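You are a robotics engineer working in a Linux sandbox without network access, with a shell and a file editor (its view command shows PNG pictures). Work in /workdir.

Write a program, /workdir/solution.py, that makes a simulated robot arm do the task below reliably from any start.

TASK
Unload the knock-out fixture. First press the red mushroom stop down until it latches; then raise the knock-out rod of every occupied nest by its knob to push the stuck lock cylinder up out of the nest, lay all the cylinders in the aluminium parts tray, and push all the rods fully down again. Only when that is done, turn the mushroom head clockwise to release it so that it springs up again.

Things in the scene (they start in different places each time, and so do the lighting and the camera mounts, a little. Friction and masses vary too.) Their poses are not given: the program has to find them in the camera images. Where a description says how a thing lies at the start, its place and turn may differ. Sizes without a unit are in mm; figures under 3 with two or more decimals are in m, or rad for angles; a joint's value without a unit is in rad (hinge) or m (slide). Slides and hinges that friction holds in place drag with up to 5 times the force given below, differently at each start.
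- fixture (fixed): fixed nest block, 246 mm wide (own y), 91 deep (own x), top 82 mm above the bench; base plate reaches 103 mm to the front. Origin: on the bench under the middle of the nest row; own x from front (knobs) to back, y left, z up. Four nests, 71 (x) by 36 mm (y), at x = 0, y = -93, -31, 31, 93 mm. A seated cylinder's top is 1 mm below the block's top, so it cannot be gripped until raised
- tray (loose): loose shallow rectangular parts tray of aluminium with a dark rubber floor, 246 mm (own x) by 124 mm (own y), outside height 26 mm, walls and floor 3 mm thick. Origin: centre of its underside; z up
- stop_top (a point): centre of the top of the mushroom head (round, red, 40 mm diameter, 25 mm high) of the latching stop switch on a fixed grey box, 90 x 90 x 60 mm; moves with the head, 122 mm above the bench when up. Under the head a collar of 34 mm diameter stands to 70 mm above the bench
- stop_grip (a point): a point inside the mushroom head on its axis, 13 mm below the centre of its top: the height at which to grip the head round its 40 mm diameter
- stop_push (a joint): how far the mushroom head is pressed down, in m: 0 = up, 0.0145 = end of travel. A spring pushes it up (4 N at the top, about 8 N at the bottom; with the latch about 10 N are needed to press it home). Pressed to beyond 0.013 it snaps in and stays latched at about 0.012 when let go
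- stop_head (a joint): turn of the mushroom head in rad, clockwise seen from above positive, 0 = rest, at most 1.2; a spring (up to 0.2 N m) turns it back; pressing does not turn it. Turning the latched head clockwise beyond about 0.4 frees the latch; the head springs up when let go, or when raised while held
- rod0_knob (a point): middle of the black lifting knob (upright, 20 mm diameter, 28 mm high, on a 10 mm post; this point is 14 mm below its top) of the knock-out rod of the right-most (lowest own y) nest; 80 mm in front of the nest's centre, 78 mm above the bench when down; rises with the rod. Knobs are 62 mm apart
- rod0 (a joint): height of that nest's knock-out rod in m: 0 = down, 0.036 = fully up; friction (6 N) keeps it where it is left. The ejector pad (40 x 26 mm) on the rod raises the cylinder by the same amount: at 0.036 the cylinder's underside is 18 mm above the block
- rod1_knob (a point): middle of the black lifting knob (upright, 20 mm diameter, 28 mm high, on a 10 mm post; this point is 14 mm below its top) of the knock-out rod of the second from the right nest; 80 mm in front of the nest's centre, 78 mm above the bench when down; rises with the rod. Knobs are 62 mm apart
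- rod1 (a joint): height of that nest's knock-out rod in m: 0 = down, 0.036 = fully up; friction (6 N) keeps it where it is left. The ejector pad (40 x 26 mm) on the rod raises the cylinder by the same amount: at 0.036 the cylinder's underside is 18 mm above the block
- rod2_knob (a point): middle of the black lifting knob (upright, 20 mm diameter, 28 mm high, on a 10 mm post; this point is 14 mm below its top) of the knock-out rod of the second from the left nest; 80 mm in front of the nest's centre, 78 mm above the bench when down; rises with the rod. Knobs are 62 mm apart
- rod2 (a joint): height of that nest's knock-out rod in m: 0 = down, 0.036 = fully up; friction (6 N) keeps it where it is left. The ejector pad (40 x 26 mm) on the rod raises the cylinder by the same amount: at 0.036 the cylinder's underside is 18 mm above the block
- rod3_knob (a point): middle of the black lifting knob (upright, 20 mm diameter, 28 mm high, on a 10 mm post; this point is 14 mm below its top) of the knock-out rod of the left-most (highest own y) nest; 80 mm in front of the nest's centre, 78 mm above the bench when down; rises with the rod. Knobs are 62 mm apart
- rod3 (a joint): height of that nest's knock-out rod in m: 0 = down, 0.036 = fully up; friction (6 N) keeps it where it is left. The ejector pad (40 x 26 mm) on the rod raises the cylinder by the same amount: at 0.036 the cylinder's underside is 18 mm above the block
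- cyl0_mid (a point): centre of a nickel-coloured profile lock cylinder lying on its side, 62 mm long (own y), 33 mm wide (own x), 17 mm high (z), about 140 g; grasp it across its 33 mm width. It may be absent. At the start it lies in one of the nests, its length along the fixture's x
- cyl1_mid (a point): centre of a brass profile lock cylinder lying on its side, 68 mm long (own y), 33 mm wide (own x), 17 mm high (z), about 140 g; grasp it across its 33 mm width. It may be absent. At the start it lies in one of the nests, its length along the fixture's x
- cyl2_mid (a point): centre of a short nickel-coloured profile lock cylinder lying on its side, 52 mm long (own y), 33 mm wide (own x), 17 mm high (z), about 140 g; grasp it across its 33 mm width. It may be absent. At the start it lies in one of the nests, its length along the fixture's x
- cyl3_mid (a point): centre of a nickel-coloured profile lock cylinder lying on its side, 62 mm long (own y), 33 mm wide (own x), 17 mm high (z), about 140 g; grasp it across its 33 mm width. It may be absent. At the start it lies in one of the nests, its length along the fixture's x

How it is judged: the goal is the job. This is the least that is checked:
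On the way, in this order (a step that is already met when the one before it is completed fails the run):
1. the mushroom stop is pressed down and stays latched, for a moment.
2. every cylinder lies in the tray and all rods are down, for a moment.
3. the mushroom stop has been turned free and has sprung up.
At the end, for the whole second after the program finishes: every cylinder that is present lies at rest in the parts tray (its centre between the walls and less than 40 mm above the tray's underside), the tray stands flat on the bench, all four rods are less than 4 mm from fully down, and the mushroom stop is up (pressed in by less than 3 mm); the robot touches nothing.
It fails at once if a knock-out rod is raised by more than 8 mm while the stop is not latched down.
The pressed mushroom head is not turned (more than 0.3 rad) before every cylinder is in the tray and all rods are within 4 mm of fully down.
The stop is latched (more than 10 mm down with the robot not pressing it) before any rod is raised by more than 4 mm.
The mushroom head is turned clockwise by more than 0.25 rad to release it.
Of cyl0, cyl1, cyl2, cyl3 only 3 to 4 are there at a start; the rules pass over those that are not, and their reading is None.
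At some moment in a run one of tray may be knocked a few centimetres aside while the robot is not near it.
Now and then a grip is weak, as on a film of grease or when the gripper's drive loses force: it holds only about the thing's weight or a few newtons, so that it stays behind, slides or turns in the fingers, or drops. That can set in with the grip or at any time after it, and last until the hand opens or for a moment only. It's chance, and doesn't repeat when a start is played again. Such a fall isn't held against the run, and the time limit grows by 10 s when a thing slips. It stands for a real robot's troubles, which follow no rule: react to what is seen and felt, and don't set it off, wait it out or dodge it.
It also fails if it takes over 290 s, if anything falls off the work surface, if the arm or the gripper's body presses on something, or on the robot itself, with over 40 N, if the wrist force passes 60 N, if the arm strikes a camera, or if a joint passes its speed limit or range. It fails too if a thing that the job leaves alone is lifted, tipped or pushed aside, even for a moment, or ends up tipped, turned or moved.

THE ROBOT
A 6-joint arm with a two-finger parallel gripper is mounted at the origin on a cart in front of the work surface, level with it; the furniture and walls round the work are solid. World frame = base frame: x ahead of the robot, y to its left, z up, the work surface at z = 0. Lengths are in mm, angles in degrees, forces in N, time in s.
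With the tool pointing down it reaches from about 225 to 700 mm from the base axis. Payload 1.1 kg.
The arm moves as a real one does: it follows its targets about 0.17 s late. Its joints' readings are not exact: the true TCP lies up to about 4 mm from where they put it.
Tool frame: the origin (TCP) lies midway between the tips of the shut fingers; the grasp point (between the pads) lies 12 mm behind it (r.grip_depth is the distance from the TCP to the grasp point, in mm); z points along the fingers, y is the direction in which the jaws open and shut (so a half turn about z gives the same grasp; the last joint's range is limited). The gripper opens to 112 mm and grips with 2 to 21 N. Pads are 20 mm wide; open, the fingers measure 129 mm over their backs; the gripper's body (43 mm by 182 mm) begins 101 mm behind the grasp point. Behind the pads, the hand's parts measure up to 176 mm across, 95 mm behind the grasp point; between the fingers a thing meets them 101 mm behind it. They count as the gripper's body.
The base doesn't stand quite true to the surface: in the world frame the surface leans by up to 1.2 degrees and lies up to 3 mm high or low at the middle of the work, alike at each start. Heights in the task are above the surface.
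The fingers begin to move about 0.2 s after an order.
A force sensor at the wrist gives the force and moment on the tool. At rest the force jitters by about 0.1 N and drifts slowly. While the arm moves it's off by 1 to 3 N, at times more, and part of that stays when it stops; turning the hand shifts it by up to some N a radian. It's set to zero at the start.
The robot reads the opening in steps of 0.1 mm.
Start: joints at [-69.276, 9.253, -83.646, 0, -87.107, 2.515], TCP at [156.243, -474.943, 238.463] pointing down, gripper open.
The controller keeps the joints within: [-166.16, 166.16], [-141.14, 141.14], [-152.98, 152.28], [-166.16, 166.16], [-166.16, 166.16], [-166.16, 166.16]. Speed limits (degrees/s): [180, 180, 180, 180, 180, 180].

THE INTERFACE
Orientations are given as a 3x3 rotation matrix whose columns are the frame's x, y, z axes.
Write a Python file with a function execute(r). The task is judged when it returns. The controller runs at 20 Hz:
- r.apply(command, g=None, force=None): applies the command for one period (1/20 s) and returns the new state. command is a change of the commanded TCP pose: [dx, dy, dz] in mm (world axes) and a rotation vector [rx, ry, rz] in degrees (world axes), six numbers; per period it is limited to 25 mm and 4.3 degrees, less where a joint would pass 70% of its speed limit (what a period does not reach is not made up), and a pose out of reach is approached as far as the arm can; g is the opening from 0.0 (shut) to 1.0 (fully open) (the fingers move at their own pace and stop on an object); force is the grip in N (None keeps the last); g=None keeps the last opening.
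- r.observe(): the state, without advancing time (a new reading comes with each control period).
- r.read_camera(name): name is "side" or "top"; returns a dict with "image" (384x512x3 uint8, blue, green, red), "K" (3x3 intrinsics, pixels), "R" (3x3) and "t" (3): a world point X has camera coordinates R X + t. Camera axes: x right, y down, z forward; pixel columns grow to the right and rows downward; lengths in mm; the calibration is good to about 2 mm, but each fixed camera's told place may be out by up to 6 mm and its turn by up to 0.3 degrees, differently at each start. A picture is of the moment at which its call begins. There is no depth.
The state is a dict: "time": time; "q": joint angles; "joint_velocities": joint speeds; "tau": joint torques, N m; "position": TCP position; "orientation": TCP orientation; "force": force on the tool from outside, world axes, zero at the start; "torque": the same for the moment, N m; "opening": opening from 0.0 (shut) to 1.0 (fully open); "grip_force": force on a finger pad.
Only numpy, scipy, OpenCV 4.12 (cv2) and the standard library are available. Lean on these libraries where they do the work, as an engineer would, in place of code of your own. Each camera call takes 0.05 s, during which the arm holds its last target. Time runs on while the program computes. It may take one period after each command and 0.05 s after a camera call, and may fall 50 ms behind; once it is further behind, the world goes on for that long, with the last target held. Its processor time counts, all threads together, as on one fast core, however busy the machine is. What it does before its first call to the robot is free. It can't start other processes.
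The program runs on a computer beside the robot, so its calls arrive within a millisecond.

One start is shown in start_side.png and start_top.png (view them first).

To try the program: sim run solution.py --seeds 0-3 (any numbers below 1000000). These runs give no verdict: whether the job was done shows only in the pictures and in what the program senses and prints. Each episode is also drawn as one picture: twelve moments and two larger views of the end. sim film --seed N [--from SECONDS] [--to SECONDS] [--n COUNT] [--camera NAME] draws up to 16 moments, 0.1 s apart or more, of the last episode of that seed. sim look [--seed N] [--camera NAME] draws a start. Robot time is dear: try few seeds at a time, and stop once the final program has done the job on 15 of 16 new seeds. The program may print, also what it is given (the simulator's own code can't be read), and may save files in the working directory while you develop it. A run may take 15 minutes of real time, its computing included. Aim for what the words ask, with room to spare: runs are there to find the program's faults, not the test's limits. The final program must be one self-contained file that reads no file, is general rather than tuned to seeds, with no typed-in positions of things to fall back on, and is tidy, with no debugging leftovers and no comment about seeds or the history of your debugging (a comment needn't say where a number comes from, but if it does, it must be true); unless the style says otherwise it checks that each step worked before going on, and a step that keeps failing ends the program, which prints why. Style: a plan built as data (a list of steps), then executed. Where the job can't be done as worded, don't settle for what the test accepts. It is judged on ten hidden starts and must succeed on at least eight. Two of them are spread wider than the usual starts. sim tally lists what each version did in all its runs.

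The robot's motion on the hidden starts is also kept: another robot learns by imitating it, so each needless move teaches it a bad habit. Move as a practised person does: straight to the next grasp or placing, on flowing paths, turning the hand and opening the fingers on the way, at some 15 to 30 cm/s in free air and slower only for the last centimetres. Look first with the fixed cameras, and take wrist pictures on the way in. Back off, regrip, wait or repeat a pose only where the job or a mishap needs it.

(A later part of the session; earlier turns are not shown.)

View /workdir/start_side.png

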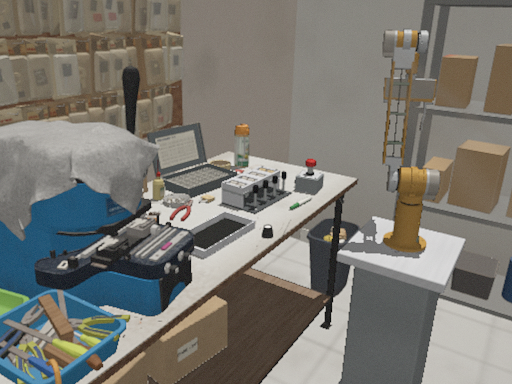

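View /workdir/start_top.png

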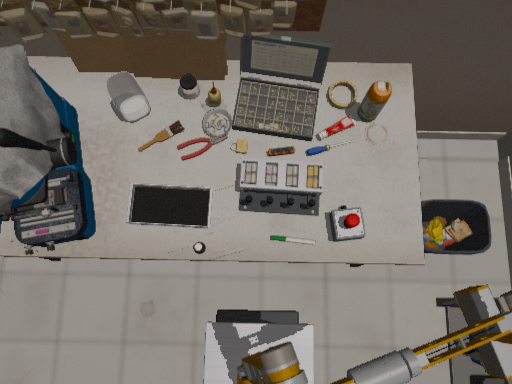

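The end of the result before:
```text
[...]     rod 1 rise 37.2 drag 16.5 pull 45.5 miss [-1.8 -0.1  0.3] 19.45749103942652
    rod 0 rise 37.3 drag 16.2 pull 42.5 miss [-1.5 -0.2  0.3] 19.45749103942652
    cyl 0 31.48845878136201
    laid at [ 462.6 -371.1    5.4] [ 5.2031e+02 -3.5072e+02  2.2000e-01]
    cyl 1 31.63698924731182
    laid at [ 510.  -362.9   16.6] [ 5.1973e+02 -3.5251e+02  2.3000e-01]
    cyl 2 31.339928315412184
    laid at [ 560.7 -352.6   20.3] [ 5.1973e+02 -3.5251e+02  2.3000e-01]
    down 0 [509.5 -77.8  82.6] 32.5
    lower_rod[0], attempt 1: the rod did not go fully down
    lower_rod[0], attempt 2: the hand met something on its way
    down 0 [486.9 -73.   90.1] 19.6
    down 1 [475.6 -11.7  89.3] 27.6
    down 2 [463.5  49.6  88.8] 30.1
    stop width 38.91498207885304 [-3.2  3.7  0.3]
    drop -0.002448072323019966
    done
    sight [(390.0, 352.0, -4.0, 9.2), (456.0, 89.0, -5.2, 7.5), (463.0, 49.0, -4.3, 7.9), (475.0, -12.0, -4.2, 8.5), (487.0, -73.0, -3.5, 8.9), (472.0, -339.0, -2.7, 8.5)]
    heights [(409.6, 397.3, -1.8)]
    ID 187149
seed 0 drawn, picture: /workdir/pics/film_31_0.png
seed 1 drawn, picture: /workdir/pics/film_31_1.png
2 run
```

```bash
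cd /workdir; cat > dev/show.py <<'E'
import sys,pickle,numpy as np
np.set_printoptions(precision=1,suppress=True,linewidth=200)
d=pickle.load(open(f'/workdir/data/run{sys.argv[1]}.pkl','rb')); a,b=float(sys.argv[2]),float(sys.argv[3]); k=int(sys.argv[4]) if len(sys.argv)>4 else 1
for l in [l for l in d['log'] if a<=l['time']<=b][::k]:
    if l['cmd'] is not None: print('%.2f'%l['time'],l['tag'],l['position'],l['cmd']-l['position'],l['force'],'%.2f'%l['torque'][2],'%.1f %.1f'%(l['opening']*112,l['grip_force']))
E
cat > dev/tags.py <<'E'
import sys,pickle,itertools
d=pickle.load(open(f'/workdir/data/run{sys.argv[1]}.pkl','rb'))
print('; '.join('%.1f %s'%(list(g)[0]['time'],k) for k,g in itertools.groupby(d['log'],lambda l:l['tag'])))
E
python3 dev/tags.py 0; python3 dev/tags.py 1
```

View /workdir/pics/film_31_0.png

```text
0.1 __init__/__init__; 0.4 __init__/take_over; 0.9 latch_stop/reach/travel; 4.9 latch_stop/push; 5.8 latch_stop/relax; 5.9 raise_rod/reach/travel; 8.2 raise_rod/close; 8.8 raise_rod/push; 9.7 raise_rod/relax; 9.9 raise_rod/open; 10.2 raise_rod/reach/travel; 11.8 raise_rod/close; 12.4 raise_rod/push; 13.9 raise_rod/relax; 14.2 raise_rod/open; 14.5 raise_rod/reach/travel; 15.5 raise_rod/close; 16.1 raise_rod/push; 16.6 raise_rod/relax; 16.7 raise_rod/open; 17.0 raise_rod/reach/travel; 18.9 raise_rod/close; 19.5 raise_rod/push; 20.3 raise_rod/relax; 20.6 raise_rod/open; 20.9 unload/reach/travel; 22.3 unload/close; 22.9 unload/carry/travel; 25.1 unload/carry/push; 25.4 unload/carry/relax; 25.5 unload/carry/open; 25.8 unload/reach/travel; 28.5 unload/close; 29.1 unload/carry/travel; 31.8 unload/carry/push; 31.9 unload/carry/relax; 32.0 unload/carry/open; 32.3 unload/reach/travel; 35.3 unload/close; 35.8 unload/carry/travel; 38.9 unload/carry/push; 39.0 unload/carry/relax; 39.1 unload/carry/open; 39.4 lower_rod/reach/travel; 41.6 lower_rod/push; 42.5 lower_rod/relax; 42.8 lower_rod/reach/travel; 44.1 lower_rod/push; 44.9 lower_rod/relax; 45.1 lower_rod/reach/travel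; 46.1 lower_rod/push; 46.9 lower_rod/relax; 47.1 release_stop/reach/travel; 49.1 release_stop/close; 49.7 release_stop; 50.5 release_stop/travel; 50.8 release_stop/open; 51.1 release_stop/travel; 52.0 release_stop
0.1 __init__/__init__; 0.3 __init__/take_over; 0.9 latch_stop/reach/travel; 5.0 latch_stop/push; 5.9 latch_stop/relax; 6.1 raise_rod/reach/travel; 8.9 raise_rod/close; 9.5 raise_rod/push; 10.4 raise_rod/relax; 10.6 raise_rod/open; 10.9 raise_rod/reach/travel; 12.5 raise_rod/close; 13.1 raise_rod/push; 14.0 raise_rod/relax; 14.2 raise_rod/open; 14.5 raise_rod/reach/travel; 16.1 raise_rod/close; 16.7 raise_rod/push; 17.6 raise_rod/relax; 17.8 raise_rod/open; 18.1 unload/reach/travel; 19.6 unload/close; 20.1 unload/carry/travel; 22.7 unload/carry/push; 23.0 unload/carry/relax; 23.1 unload/carry/open; 23.4 unload/reach/travel; 26.3 unload/close; 26.8 unload/carry/travel; 29.5 unload/carry/push; 29.6 unload/carry/relax; 29.7 unload/carry/open; 30.0 unload/reach/travel; 33.0 unload/close; 33.5 unload/carry/travel; 36.4 unload/carry/push; 36.5 unload/carry/relax; 36.6 unload/carry/open; 36.9 lower_rod/reach/travel; 39.0 lower_rod/push; 40.3 lower_rod/relax; 40.7 lower_rod/reach/travel; 41.1 lower_rod/reach/relax; 41.4 lower_rod/reach/travel; 42.2 lower_rod/push; 42.9 lower_rod/relax; 43.0 lower_rod/reach/travel; 44.0 lower_rod/push; 44.8 lower_rod/relax; 45.0 lower_rod/reach/travel; 46.0 lower_rod/push; 46.9 lower_rod/relax; 47.1 release_stop/reach/travel; 49.7 release_stop/close; 50.3 release_stop; 51.0 release_stop/travel; 51.4 release_stop/open; 51.7 release_stop/travel; 52.6 release_stop
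```

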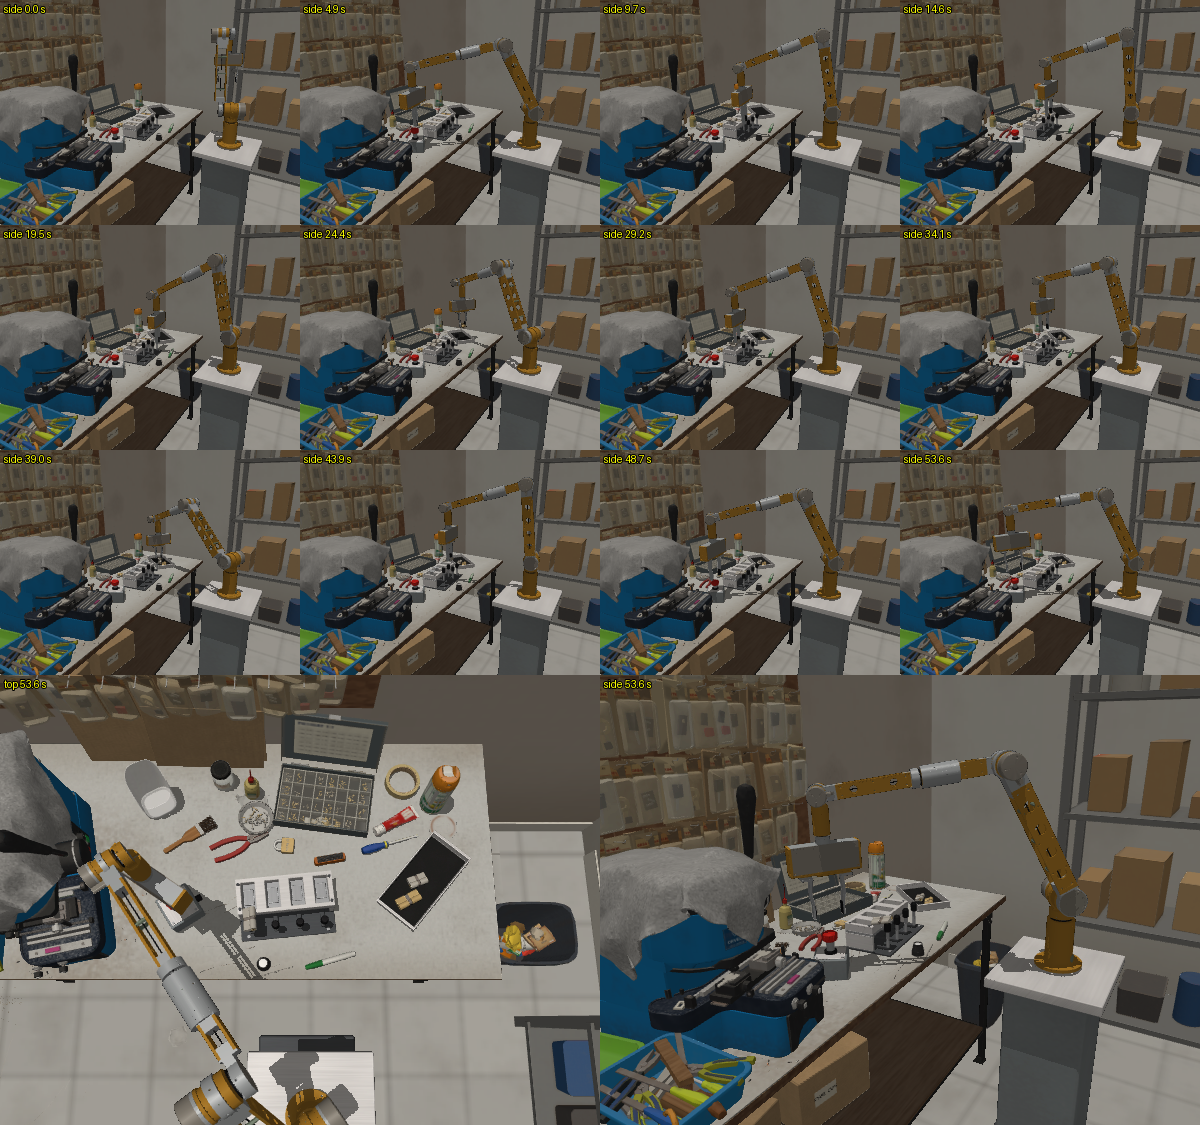

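```bash
cd /workdir; python3 dev/show.py 0 7.9 10.2; echo; python3 dev/show.py 0 12.3 14.3 2; echo; python3 dev/show.py 0 30.9 32.2; echo; python3 dev/show.py 0 35.3 39.2 2; echo;  python3 dev/show.py 0 41.2 42.8; echo; python3 dev/show.py 1 38.6 40.7;
```

```bash
cd /workdir; sim film --seed 0 --from 35 --to 38 --n 12
```

```text
7.94 raise_rod/reach/travel [451.2 147.5  87. ] [  1.   -0.  -15.6] [-5.4 -2.4  0.1] 0.05 46.0 0.0
7.99 raise_rod/reach/travel [450.9 147.4  82.1] [  1.3   0.1 -13. ] [-5.7 -3.  -0.3] 0.05 46.0 0.0
8.04 raise_rod/reach/travel [450.7 147.3  77.9] [  1.5   0.2 -10.4] [-5.  -2.2 -0.4] 0.04 46.0 0.0
8.09 raise_rod/reach/travel [450.5 147.2  74.4] [ 1.7  0.3 -7.7] [-5.1 -2.1  0. ] 0.04 46.0 0.0
8.14 raise_rod/reach/travel [450.3 147.2  71.6] [ 1.8  0.3 -5.6] [-5.4 -2.6 -0.1] 0.05 46.0 0.0
8.24 raise_rod/close [450.2 147.1  68.3] [ 1.9  0.4 -2.2] [-5.2 -2.6  0.1] 0.05 46.0 0.0
8.29 raise_rod/close [450.2 147.1  67.5] [ 2.   0.4 -1.4] [-5.  -2.6 -0.1] 0.04 46.0 0.0
8.34 raise_rod/close [450.2 147.2  67. ] [ 2.   0.3 -0.9] [-5.3 -2.7  0.5] 0.05 46.0 0.0
8.39 raise_rod/close [450.1 147.3  66.7] [ 2.   0.2 -0.7] [-5.3 -2.8  0.3] 0.04 46.0 0.0
8.44 raise_rod/close [450.1 147.4  66.6] [ 2.1  0.1 -0.5] [-5.4 -2.6  0.2] 0.05 43.1 0.0
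8.49 raise_rod/close [450.  147.5  66.5] [ 2.1  0.  -0.4] [-5.  -2.7  0.2] 0.03 37.7 0.0
8.54 raise_rod/close [450.  147.6  66.4] [ 2.2 -0.1 -0.3] [-5.  -2.6  0.2] 0.04 31.5 0.0
8.59 raise_rod/close [449.9 147.6  66.3] [ 2.2 -0.1 -0.3] [-5.1 -2.6  0.1] 0.04 24.8 0.0
8.64 raise_rod/close [449.7 149.4  66.3] [ 2.4 -1.9 -0.2] [-3.8 -4.2 -1. ] 0.05 19.6 21.0
8.69 raise_rod/close [449.8 149.3  66.3] [ 2.4 -1.8 -0.2] [-5.3 -0.5  0.4] 0.05 19.5 21.0
8.74 raise_rod/close [449.7 149.4  66.3] [ 2.4 -1.9 -0.2] [-3.6 -3.2  0.2] 0.04 19.5 21.0
8.84 raise_rod/push [449.7 149.4  66.3] [ 2.7 -2.   4.3] [-4.1 -2.5 -0. ] 0.05 19.5 21.0
8.89 raise_rod/push [449.7 149.4  66.3] [ 2.8 -2.   8.8] [-3.2 -1.5 -0.9] 0.05 19.5 21.0
8.94 raise_rod/push [449.7 149.3  66.3] [ 3.2 -1.9 13.2] [-0.5 -0.8 -5.5] 0.06 19.5 21.0
8.99 raise_rod/push [449.7 149.3  66.5] [ 3.9 -1.6 17.6] [  3.3   0.3 -13.9] 0.06 19.5 21.0
9.04 raise_rod/push [449.6 149.3  67.5] [ 5.3 -1.2 21. ] [  4.5   0.9 -15.7] 0.06 19.5 21.0
9.09 raise_rod/push [449.5 149.3  70.5] [ 6.9 -0.7 22.6] [  3.7   0.3 -15.3] 0.06 19.5 21.0
9.14 raise_rod/push [449.5 149.3  73.8] [ 8.5 -0.3 23.7] [  3.6   0.5 -15.3] 0.06 19.6 21.0
9.19 raise_rod/push [449.4 149.3  77.3] [ 9.9  0.2 24.8] [  2.3  -0.7 -15.5] 0.05 19.6 21.0
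9.24 raise_rod/push [449.3 149.4  80.8] [11.2  0.4 25.8] [  0.9  -0.1 -15.8] 0.05 19.6 21.0
9.29 raise_rod/push [449.2 149.4  84.3] [12.3  0.7 26.8] [  0.3  -0.8 -16. ] 0.05 19.6 21.0
9.34 raise_rod/push [449.1 149.4  87.9] [13.2  1.  27.7] [ -0.7  -0.7 -15.9] 0.03 19.6 21.0
9.39 raise_rod/push [449.  149.4  92. ] [14.   1.2 28.1] [ -3.2  -1.4 -16.2] 0.04 19.6 21.0
9.44 raise_rod/push [448.9 149.4  97. ] [14.4  1.3 26.6] [ -5.3  -1.1 -15.5] 0.03 19.6 21.0
9.49 raise_rod/push [448.8 149.4 102.2] [14.5  1.5 23.7] [ -7.3  -1.4 -16.2] 0.01 19.6 21.0
9.54 raise_rod/push [448.9 149.4 103.4] [14.1  1.7 24.1] [ -3.2  -0.8 -32.8] 0.03 19.6 21.1
9.59 raise_rod/push [448.8 149.4 103.5] [14.5  1.9 25.5] [ -0.3   0.  -39. ] 0.04 19.6 21.1
9.64 raise_rod/push [448.7 149.4 103.6] [15.3  2.3 26.8] [  2.1   0.3 -41.7] 0.04 19.6 21.1
9.69 raise_rod/relax [448.4 149.3 105.4] [12.6  1.9 19.7] [  0.3   0.2 -39.3] 0.07 19.5 20.8
9.74 raise_rod/relax [448.3 149.3 105.8] [ 9.6  1.5 13.9] [  0.2   0.5 -39.5] 0.06 19.5 20.8
9.79 raise_rod/relax [448.3 149.3 105.8] [6.5 1.  8.6] [ -0.2   0.4 -39.1] 0.07 19.5 20.8
9.84 raise_rod/relax [448.4 149.3 105.7] [3.4 0.5 3.3] [ -0.9  -0.3 -32.6] 0.07 19.5 20.9
9.89 raise_rod/relax [448.4 149.4 105.5] [ 0.4 -0.  -1.9] [ -1.7  -1.3 -26. ] 0.09 19.5 20.9
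9.94 raise_rod/open [448.4 149.4 105.4] [ 0.3 -0.  -1.7] [ -1.9  -1.2 -19.3] 0.10 19.5 20.9
9.99 raise_rod/open [448.4 149.4 105.2] [ 0.3 -0.  -1.6] [ -2.2  -1.4 -17. ] 0.11 19.5 20.9
10.04 raise_rod/open [448.5 149.4 105.2] [ 0.3 -0.1 -1.6] [ -1.8  -1.5 -16.7] 0.12 19.5 20.9
10.09 raise_rod/open [448.5 149.4 105.2] [ 0.2 -0.1 -1.5] [ -1.2  -1.2 -16.6] 0.13 19.5 20.9
10.14 raise_rod/open [447.8 148.7 109. ] [ 0.9  0.6 -5.3] [-5.3 -2.3  0.3] 0.04 22.4 0.0
10.19 raise_rod/open [450.4 149.4 111.9] [-1.6 -0.  -8.3] [-5.4 -1.9  0.8] 0.04 27.8 0.0

12.34 raise_rod/close [457.4  87.5  66.3] [ 2.3 -1.4 -0.2] [-4.6 -2.2  1. ] 0.04 19.5 21.0
12.49 raise_rod/push [457.4  87.5  66.3] [ 2.4 -1.2  8.7] [-3.7 -1.5  0.1] 0.04 19.5 21.0
12.59 raise_rod/push [457.4  87.5  66.5] [ 3.3 -0.7 17.5] [  3.5  -0.6 -14.3] 0.06 19.5 21.0
12.69 raise_rod/push [457.3  87.5  70.6] [ 6.4  0.3 22.5] [  4.3  -0.7 -15.8] 0.07 19.5 21.0
12.79 raise_rod/push [457.1  87.5  77.5] [ 9.4  1.  24.6] [  2.3  -0.5 -16. ] 0.06 19.5 21.0
12.89 raise_rod/push [456.9  87.6  84.5] [11.6  1.6 26.5] [ -0.2  -1.7 -15.9] 0.06 19.5 21.0
12.99 raise_rod/push [456.7  87.6  92.1] [13.2  2.  28. ] [ -2.1  -2.4 -16.5] 0.06 19.5 21.0
13.09 raise_rod/push [456.5  87.7 102.3] [14.   2.2 23.7] [ -6.   -2.3 -16.5] 0.07 19.5 21.0
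13.19 raise_rod/push [456.5  87.7 103.4] [14.3  2.5 25.5] [  0.8  -1.2 -40.2] 0.10 19.6 21.0
13.29 raise_rod/push [456.   87.6 105.7] [16.9  3.2 26.3] [  0.9  -1.8 -40.3] 0.06 19.5 20.9
13.39 raise_rod/push [455.5  87.6 108.4] [19.   3.7 26.5] [ -0.6  -1.7 -40.3] 0.06 19.5 20.9
13.49 raise_rod/push [455.3  87.6 111.3] [20.4  4.2 26.6] [ -3.2  -1.6 -40.5] 0.06 19.3 20.9
13.59 raise_rod/push [455.2  87.6 113.8] [21.   4.7 27.2] [ -3.6  -2.2 -41. ] 0.05 19.3 20.9
13.69 raise_rod/push [455.2  87.7 115.9] [21.3  4.9 28.1] [ -4.1  -2.3 -40.9] 0.05 19.2 20.9
13.79 raise_rod/push [455.2  87.7 118.2] [21.5  5.  28.7] [ -5.1  -3.3 -40.8] 0.05 19.0 20.9
13.89 raise_rod/relax [455.2  87.7 120.5] [17.9  4.2 23.1] [ -5.2  -2.6 -39.6] 0.05 18.7 20.9
13.99 raise_rod/relax [455.2  87.8 120.8] [10.7  2.5 13.1] [ -6.3  -2.9 -38.8] 0.06 18.7 20.9
14.09 raise_rod/relax [455.1  87.7 120.5] [3.6 0.8 3.7] [ -5.4  -2.5 -29. ] 0.05 18.7 20.9
14.19 raise_rod/open [455.1  87.7 120.2] [ 0.1  0.  -0.8] [ -3.3  -2.1 -18.8] 0.05 18.7 20.9
14.29 raise_rod/open [455.1  87.7 120. ] [ 0.1  0.  -0.6] [ -1.5  -1.6 -17.4] 0.05 18.7 20.9

30.94 unload/carry/travel [ 569.  -238.6  130.7] [  6.1 -23.8 -17.8] [-3.1 -1.1  0.3] 0.01 31.5 21.0
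31.04 unload/carry/travel [ 570.5 -254.   121.7] [  5.3 -13.9 -15.9] [-2.5 -0.8 -2.4] 0.01 31.5 21.0
31.09 unload/carry/travel [ 570.9 -258.7  117.3] [  5.3 -13.6 -19.3] [-2.7 -0.2 -1.1] 0.01 31.5 21.0
31.14 unload/carry/travel [ 572.1 -263.1  112.5] [  4.5 -12.6 -23.4] [-2.6 -0.  -0.4] 0.01 31.5 21.0
31.19 unload/carry/travel [ 573.  -267.3  106.5] [  3.8 -10.8 -26.9] [-2.6 -0.  -0.8] 0.01 31.5 21.0
31.24 unload/carry/travel [ 573.9 -271.1   99.3] [  3.   -8.3 -29.3] [-2.2  0.7 -1.9] 0.01 31.5 21.0
31.29 unload/carry/travel [ 575.6 -274.6   92. ] [  1.4  -5.3 -30.8] [-2.5  0.6 -1.8] 0.02 31.5 21.0
31.34 unload/carry/travel [ 576.3 -277.1   83.7] [  0.7  -3.  -30.6] [-2.8 -0.5 -0.8] 0.01 31.5 21.0
31.39 unload/carry/travel [ 576.4 -278.5   74.7] [  0.6  -1.5 -29.1] [-2.8 -0.2 -1.4] 0.02 31.5 21.0
31.44 unload/carry/travel [ 576.5 -279.4   65.9] [  0.6  -0.6 -27.2] [-2.8 -0.6 -1. ] 0.01 31.5 21.0
31.49 unload/carry/travel [ 576.5 -279.8   57.7] [  0.5  -0.2 -25.1] [-3.1 -0.3 -1.1] 0.01 31.5 21.0
31.54 unload/carry/travel [ 576.5 -280.    50. ] [  0.5  -0.  -22.9] [-2.  -0.1 -0.9] 0.01 31.5 21.0
31.59 unload/carry/travel [ 576.2 -280.    42.8] [  0.8  -0.  -20.4] [-2.7 -0.3 -1.6] 0.01 31.5 21.0
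31.64 unload/carry/travel [ 575.9 -279.9   36.3] [  1.1  -0.1 -18. ] [-2.7  0.4 -1.4] 0.02 31.5 21.0
31.69 unload/carry/travel [ 575.7 -279.8   30.4] [  1.4  -0.2 -15.5] [-2.8  0.7 -1.9] 0.01 31.5 21.0
31.74 unload/carry/travel [ 575.4 -279.7   25.3] [  1.6  -0.3 -13.2] [-2.6  0.6 -1.3] 0.02 31.5 21.0
31.79 unload/carry/travel [ 575.3 -279.6   20.9] [  1.7  -0.4 -10.8] [-2.1  0.3 -1.8] 0.01 31.5 21.0
31.84 unload/carry/push [ 575.1 -279.8   20.1] [  2.   -0.3 -11.8] [-2.5  0.3  4.9] 0.01 31.5 21.0
31.89 unload/carry/relax [ 575.8 -280.1   19.5] [ 0.3  0.2 -5.3] [-4.   0.5  8.6] 0.01 31.5 21.0
31.94 unload/carry/relax [ 576.7 -280.3   19.4] [-1.6  0.5  0.7] [-3.1  0.7  8.5] 0.00 31.5 21.0
31.99 unload/carry/open [ 576.8 -280.3   19.5] [-1.7  0.5  0.6] [-2.4  0.3  6.8] 0.01 31.5 21.0
32.04 unload/carry/open [ 576.8 -279.9   19.9] [-1.7  0.2  0.2] [-1.8  0.4  4. ] 0.01 31.5 21.0
32.09 unload/carry/open [ 577.  -279.5   20. ] [-1.9 -0.3  0.1] [-2.2 -0.2  3. ] 0.01 31.5 21.0
32.14 unload/carry/open [ 577.  -278.9   20. ] [-1.9 -0.8  0.1] [-1.7 -0.4  3. ] 0.01 31.5 21.0
32.19 unload/carry/open [ 575.6 -277.6   19. ] [-0.5 -2.2  1. ] [-2.4  0.3  0.1] 0.01 34.3 0.0

35.34 unload/close [531.  155.6 100.9] [ 1.7  2.1 -1.9] [-4.9 -2.4  0.4] 0.04 52.0 0.0
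35.44 unload/close [530.8 156.5  99.8] [ 1.9  1.2 -0.8] [-5.1 -2.8 -0.2] 0.04 52.0 0.0
35.54 unload/close [530.8 156.7  99.5] [ 1.9  1.  -0.5] [-5. -3.  0.] 0.04 43.7 0.0
35.64 unload/close [530.6 157.2  99.4] [ 2.1  0.5 -0.4] [-4.8 -3.   0.2] 0.04 31.5 21.3
35.74 unload/close [530.6 157.4  99.4] [ 2.1  0.2 -0.4] [-5.1 -3.1 -0.2] 0.05 31.5 21.1
35.89 unload/carry/travel [530.5 157.7  99.4] [ 2. -0.  3.] [-5.1 -3.   0.3] 0.05 31.5 21.1
35.99 unload/carry/travel [529.3 157.6  99.4] [ 2.8  0.  13.3] [-4.7 -2.7  0.1] 0.04 31.5 21.1
36.09 unload/carry/travel [526.1 156.7 102.4] [ 5.5 -0.5 25.9] [-5.2 -2.4 -2.4] 0.04 31.5 21.1
36.19 unload/carry/travel [526.9 156.9 115.3] [ 5.3 -6.7 24. ] [-5.6 -2.4 -1.9] 0.04 31.5 21.1
36.29 unload/carry/travel [528.1 156.1 129.8] [  5.8 -16.9  15.3] [-5.2 -2.3 -1.4] 0.05 31.5 21.1
36.39 unload/carry/travel [529.8 148.4 139.6] [  7.  -26.2   6.3] [-5.5 -1.8 -1.3] 0.05 31.5 21.1
36.49 unload/carry/travel [532.6 133.9 144. ] [  8.6 -35.3   1.2] [-5.1 -2.3 -1.3] 0.04 31.5 21.1
36.59 unload/carry/travel [536.8 113.7 145.4] [  9.2 -42.2  -1.1] [-5.  -1.  -1.5] 0.04 31.5 21.1
36.69 unload/carry/travel [541.4  88.9 145.4] [  9.5 -44.7  -2. ] [-4.6 -1.6 -2.7] 0.04 31.5 21.1
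36.79 unload/carry/travel [545.5  62.3 145.6] [ 10.2 -45.2  -3.1] [-5.1 -1.6 -1.9] 0.04 31.5 21.1
36.89 unload/carry/travel [550.5  35.1 145.4] [ 10.2 -45.2  -3.7] [-4.7 -1.6 -1.7] 0.03 31.5 21.1
36.99 unload/carry/travel [555.6   7.7 144.8] [  9.9 -44.9  -3.9] [-3.4 -1.7 -1. ] 0.04 31.5 21.1
37.09 unload/carry/travel [560.4 -20.1 144. ] [ 10.  -44.4  -4. ] [-3.6 -2.1 -1.1] 0.03 31.5 21.1
37.19 unload/carry/travel [565.2 -47.9 143.1] [ 10.1 -43.7  -4. ] [-3.6 -1.9 -1.3] 0.02 31.5 21.1
37.29 unload/carry/travel [569.9 -75.8 142.3] [ 10.2 -43.   -4.1] [-3.6 -1.2 -2. ] 0.03 31.5 21.1
37.39 unload/carry/travel [ 574.6 -103.4  141.5] [ 10.4 -42.5  -4.1] [-3.5 -1.6 -1. ] 0.03 31.5 21.1
37.49 unload/carry/travel [ 579.4 -130.4  140.6] [ 10.5 -42.7  -4.2] [-3.9 -1.7 -2.1] 0.03 31.5 21.1
37.59 unload/carry/travel [ 584.2 -157.5  139.8] [ 10.5 -42.8  -4.2] [-3.1 -0.5 -2.2] 0.02 31.5 21.1
37.69 unload/carry/travel [ 589.  -184.6  139. ] [ 10.6 -42.9  -4.2] [-3.1 -0.8 -1.3] 0.02 31.5 21.1
37.79 unload/carry/travel [ 593.8 -211.6  138.2] [ 10.  -39.5  -4.8] [-3.4 -0.2 -1.1] 0.02 31.5 21.1
37.89 unload/carry/travel [ 598.  -237.7  136.9] [  9.5 -33.6  -8.7] [-3.1 -1.2 -0.2] 0.01 31.5 21.1
37.99 unload/carry/travel [ 601.9 -260.   133.7] [  8.5 -27.6 -14.8] [-2.2  0.2 -1.3] 0.02 31.5 21.1
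38.14 unload/carry/travel [ 605.6 -286.2  122.3] [  7.  -13.4 -16.6] [-2.9 -0.4 -1.3] 0.01 31.5 21.1
38.24 unload/carry/travel [ 608.  -295.6  113.4] [  5.9 -11.6 -24.2] [-2.6 -0.8 -0. ] 0.01 31.5 21.1
38.34 unload/carry/travel [ 610.2 -303.2   99.8] [  4.4  -7.7 -29.6] [-2.5 -0.6 -0.4] 0.01 31.5 21.1
38.44 unload/carry/travel [ 613.1 -308.9   83.8] [  1.6  -2.7 -30.7] [-1.6 -1.  -0.4] 0.01 31.5 21.1
38.54 unload/carry/travel [ 613.6 -310.9   66.1] [  1.1  -0.6 -27.2] [-2.4 -0.5 -1.3] 0.01 31.5 21.1
38.64 unload/carry/travel [ 613.5 -311.3   49.8] [  1.2  -0.2 -22.6] [-2.6  0.7 -1.8] 0.02 31.5 21.1
38.74 unload/carry/travel [ 613.2 -311.2   35.9] [  1.5  -0.4 -17.6] [-2.4  0.4 -1.7] 0.01 31.5 21.1
38.84 unload/carry/travel [ 613.  -310.9   25.1] [  1.7  -0.7 -13. ] [-2.6 -0.1 -1.4] 0.02 31.5 21.1
38.94 unload/carry/push [ 612.9 -311.1   20.4] [  1.8  -0.6 -12.1] [-1.9  0.3  4.8] 0.01 31.3 21.7
39.04 unload/carry/relax [ 614.2 -311.9   18.5] [-1.4  0.8  2. ] [-2.1 -0.2  5. ] 0.01 31.3 21.2
39.14 unload/carry/open [ 614.  -312.    18.9] [-1.2  0.9  1.6] [-2.3  0.5  3.4] 0.01 31.3 21.1

41.24 lower_rod/reach/travel [492.5 -77.4 151.1] [-11.2  23.7  -3.1] [-4.6 -2.5 -1.3] 0.04 31.6 20.9
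41.29 lower_rod/reach/travel [488.3 -69.5 151.1] [-10.   21.7  -3.9] [-4.6 -2.3 -1.2] 0.04 31.6 20.9
41.34 lower_rod/reach/travel [484.5 -62.3 150.8] [-8.7 19.4 -5.7] [-4.6 -1.6 -1.4] 0.04 31.6 20.9
41.39 lower_rod/reach/travel [481.  -55.8 150. ] [-6.9 16.3 -8. ] [-4.4 -2.  -0.9] 0.04 31.6 20.9
41.44 lower_rod/reach/travel [477.8 -50.1 148.5] [ -4.8  12.7 -10.3] [-4.9 -2.4 -2. ] 0.04 31.6 20.9
41.49 lower_rod/reach/travel [474.9 -45.4 146.1] [ -2.4   8.9 -11.7] [-5.1 -1.6 -1.7] 0.04 31.6 20.9
41.54 lower_rod/reach/travel [472.8 -41.8 142.9] [ -0.4   5.6 -11.8] [-5.2 -2.3 -0.8] 0.04 31.6 20.9
41.59 lower_rod/push [471.6 -39.4 139.3] [  0.8   3.1 -12.8] [-5.1 -2.9 -1.4] 0.05 31.6 20.9
41.64 lower_rod/push [470.8 -38.  135.8] [  1.6   1.6 -13.7] [-5.1 -1.8  1.8] 0.04 31.6 20.9
41.69 lower_rod/push [471.2 -38.2 135.2] [  1.2   1.9 -17.7] [-8.3 -2.5 10.1] 0.03 31.6 20.9
41.74 lower_rod/push [472.7 -38.4 133.6] [ -0.8   2.  -20.5] [-6.7 -2.2 10.4] 0.04 31.6 20.9
41.79 lower_rod/push [473.  -38.5 131. ] [ -1.4   2.1 -22.4] [-8.1 -2.4 10.9] 0.04 31.6 20.9
41.84 lower_rod/push [473.2 -38.6 127.5] [ -2.1   2.1 -23.4] [-8.2 -2.7 10.6] 0.05 31.6 20.9
41.89 lower_rod/push [473.2 -38.6 123.5] [ -2.6   2.  -23.9] [-7.9 -2.3 10.8] 0.05 31.6 20.9
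41.94 lower_rod/push [473.3 -38.6 119.3] [ -3.1   2.  -24.3] [-7.  -2.9 10.8] 0.04 31.6 20.9
41.99 lower_rod/push [473.4 -38.7 115.1] [ -3.5   1.9 -24.5] [-6.5 -2.4 10.4] 0.04 31.6 20.9
42.04 lower_rod/push [473.4 -38.7 110.8] [ -3.8   1.9 -24.7] [-6.1 -2.7 10.5] 0.04 31.6 20.9
42.09 lower_rod/push [473.5 -38.7 106.5] [ -4.    1.8 -24.9] [-6.1 -2.4 10.6] 0.04 31.6 20.9
42.14 lower_rod/push [473.5 -38.7 102.1] [ -4.2   1.8 -25. ] [-5.8 -2.6 10.4] 0.04 31.6 20.9
42.19 lower_rod/push [473.2 -38.9  98.2] [ -4.    1.9 -24.9] [-7.6 -1.8 16.3] 0.03 31.6 21.0
42.24 lower_rod/push [473.4 -39.4  97.2] [ -4.7   2.5 -26.7] [-10.2  -1.2  22.9] 0.04 31.6 21.0
42.29 lower_rod/push [476.  -39.6  97. ] [ -8.1   2.8 -29. ] [-11.2  -2.6  23.1] 0.04 31.6 21.0
42.34 lower_rod/push [481.9 -40.1  96.5] [-14.9   3.3 -31. ] [-4.6 -2.6 24.5] 0.04 31.8 21.0
42.39 lower_rod/push [482.9 -40.2  96.2] [-15.9   3.3 -33.1] [-8.5 -2.1 28.9] 0.04 31.8 21.0
42.44 lower_rod/push [484.6 -40.3  96. ] [-18.1   3.4 -35.1] [-8.  -2.3 31.1] 0.04 31.8 21.0
42.49 lower_rod/relax [486.4 -40.4  95.6] [-16.9   2.9 -28.9] [-7.4 -2.7 31.2] 0.04 31.8 21.0
42.54 lower_rod/relax [488.  -40.4  94.7] [-15.5   2.4 -22.2] [-6.6 -2.5 29.3] 0.05 31.8 21.0
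42.59 lower_rod/relax [490.5 -40.3  94.4] [-15.    1.7 -16. ] [-2.5 -3.2 23.4] 0.06 31.8 21.0
42.64 lower_rod/relax [490.9 -40.2  94.4] [-12.3   1.  -10.2] [-1.6 -2.8 17.2] 0.08 31.8 21.0
42.69 lower_rod/relax [490.9 -40.2  94.5] [-9.3  0.4 -4.4] [-0.5 -2.8 12.6] 0.08 31.8 21.0
42.74 lower_rod/relax [490.2 -40.2  94.7] [-5.6 -0.1  1.2] [ 1.2 -2.8  9.8] -0.06 31.8 21.0
42.79 lower_rod/reach/travel [487.7 -39.6  95.4] [-2.9 -0.7  1.5] [-2.  -3.1  5. ] 0.05 31.8 21.0

38.64 lower_rod/reach/travel [ 502.  -127.7  149. ] [-7.1 28.4 -2.8] [ 1.7  5.1 -1.5] 0.07 31.3 20.9
38.69 lower_rod/reach/travel [ 499.7 -118.4  149. ] [-6.5 26.3 -2.9] [ 1.3  4.7 -1.3] 0.07 31.3 20.9
38.74 lower_rod/reach/travel [ 497.5 -109.7  149. ] [-5.9 24.  -3.7] [ 0.9  4.2 -0.8] 0.07 31.3 20.9
38.79 lower_rod/reach/travel [ 495.5 -101.7  148.9] [-5.2 21.5 -5.6] [ 1.1  4.1 -0.3] 0.07 31.3 20.9
38.84 lower_rod/reach/travel [493.8 -94.5 148.4] [-4.4 18.1 -8.2] [ 1.   3.8 -1.2] 0.06 31.3 20.9
38.89 lower_rod/reach/travel [492.1 -88.1 147. ] [ -3.3  14.1 -10.7] [ 0.6  4.5 -1.8] 0.07 31.3 20.9
38.94 lower_rod/reach/travel [490.4 -82.9 144.6] [ -1.8   9.8 -12.1] [ 0.5  5.2 -1.2] 0.07 31.3 20.9
38.99 lower_rod/reach/travel [488.9 -78.9 141.4] [ -0.4   6.1 -12.2] [ 0.6  4.6 -1.1] 0.07 31.3 20.9
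39.04 lower_rod/push [487.5 -76.2 137.8] [  1.    3.4 -13.1] [ 1.2  5.4 -1.3] 0.07 31.3 20.9
39.09 lower_rod/push [487.  -75.5 136.1] [  1.6   2.7 -15.9] [0.9 4.3 5.6] 0.07 31.3 21.0
39.14 lower_rod/push [486.9 -75.6 135.1] [  1.7   2.8 -19.5] [-2.3  5.1 11. ] 0.06 31.3 21.2
39.19 lower_rod/push [487.1 -75.7 132.6] [  1.1   2.9 -21.4] [-1.7  5.  10.4] 0.08 31.3 21.2
39.24 lower_rod/push [487.4 -75.7 129.6] [  0.5   3.  -23. ] [-2.6  5.3 11. ] 0.08 31.3 21.2
39.29 lower_rod/push [487.5 -75.8 125.9] [ -0.2   3.1 -23.8] [-2.4  4.9 10.9] 0.08 31.3 21.2
39.34 lower_rod/push [487.6 -75.8 121.9] [ -0.7   3.2 -24.2] [-2.2  5.2 10.9] 0.08 31.3 21.2
39.39 lower_rod/push [487.6 -75.8 117.7] [ -1.2   3.2 -24.5] [-2.4  4.7 11.1] 0.07 31.3 21.2
39.44 lower_rod/push [487.7 -75.8 113.4] [ -1.8   3.2 -24.8] [-1.7  4.6 10.7] 0.07 31.3 21.2
39.49 lower_rod/push [487.7 -75.8 109.1] [ -2.2   3.3 -25. ] [-1.   4.6 10.9] 0.08 31.3 21.2
39.54 lower_rod/push [487.8 -75.9 104.8] [ -2.5   3.3 -25.1] [-0.5  4.3 11.2] 0.08 31.3 21.2
39.59 lower_rod/push [487.8 -75.9 100.5] [ -2.7   3.2 -25.3] [ 0.1  4.6 10.9] 0.08 31.3 21.2
39.64 lower_rod/push [487.1 -76.   98. ] [ -2.    3.3 -26.6] [-4.4  5.5 22.5] 0.10 31.5 22.0
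39.69 lower_rod/push [487.6 -76.2  97.7] [ -3.3   3.6 -29.6] [-6.8  5.8 25.8] 0.10 31.5 22.2
39.74 lower_rod/push [491.6 -76.1  97.5] [ -8.5   3.7 -32.5] [-5.9  6.1 23.3] 0.09 31.5 22.1
39.79 lower_rod/push [497.3 -75.7  97. ] [-15.2   3.5 -35.1] [-0.4  5.8 26.9] 0.09 31.5 22.1
39.84 lower_rod/push [498.3 -75.5  96.7] [-16.4   3.5 -37.7] [-4.1  6.8 32.9] 0.10 31.5 22.4
39.89 lower_rod/push [500.1 -75.5  96.4] [-18.9   3.8 -40.3] [-3.8  6.7 36.1] 0.10 31.5 22.4
39.94 lower_rod/push [501.8 -75.4  96. ] [-21.4   4.  -42.8] [-3.5  6.5 39.3] 0.09 31.5 22.2
39.99 lower_rod/push [504.  -75.3  95.4] [-24.1   4.1 -44.8] [-2.4  6.8 39.4] 0.11 31.5 21.8
40.04 lower_rod/push [506.3 -75.2  94.7] [-26.9   4.3 -46.7] [-0.3  6.1 39.6] 0.09 31.6 21.7
40.09 lower_rod/push [507.3 -75.4  93.2] [-28.1   4.8 -47.6] [-1.4  5.9 39.1] 0.09 31.8 21.0
40.14 lower_rod/push [508.3 -76.   90.9] [-29.5   5.6 -47.2] [-2.   5.7 39.3] 0.17 32.1 21.0
40.19 lower_rod/push [508.9 -76.7  88.5] [-30.4   6.4 -46.7] [-1.   4.3 37.9] 0.21 32.1 21.0
40.24 lower_rod/push [508.9 -77.6  85.7] [-30.7   7.3 -45.6] [ 0.9  4.5 36.6] 0.15 32.1 21.4
40.29 lower_rod/push [509.5 -77.8  82.6] [-31.2   7.4 -44.2] [ 4.8  4.8 31.1] 0.06 31.0 21.2
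40.34 lower_rod/relax [511.2 -75.2  79.1] [-29.    3.9 -35.2] [11.8  3.9 20.7] 0.16 22.1 8.2
40.39 lower_rod/relax [510.3 -71.6  75.7] [-24.2  -0.7 -26.2] [ 8.5 10.1 28.2] 0.13 16.3 20.6
40.44 lower_rod/relax [510.3 -71.5  75.5] [-20.3  -1.7 -20.6] [ 7.6  8.6 25.7] 0.12 16.0 21.0
40.49 lower_rod/relax [510.2 -71.5  75.6] [-16.3  -2.6 -15.1] [ 8.1  8.1 19.6] 0.08 16.0 21.3
40.54 lower_rod/relax [510.1 -71.4  75.6] [-12.3  -3.6  -9.6] [ 7.   8.3 17.9] 0.06 16.0 21.8
40.59 lower_rod/relax [510.  -71.4  75.8] [-8.3 -4.5 -4.3] [8.3 7.2 8.2] 0.05 16.0 22.2
40.64 lower_rod/relax [509.8 -71.3  75.9] [-4.2 -5.5  1.2] [10.5  7.4  6.1] 0.03 16.0 22.9
40.69 lower_rod/relax [509.7 -71.2  76.1] [-0.2 -6.5  6.5] [10.4  7.4 -2.4] 0.01 16.0 23.0
```

```text
picture: /workdir/pics/part_0_0.png
```

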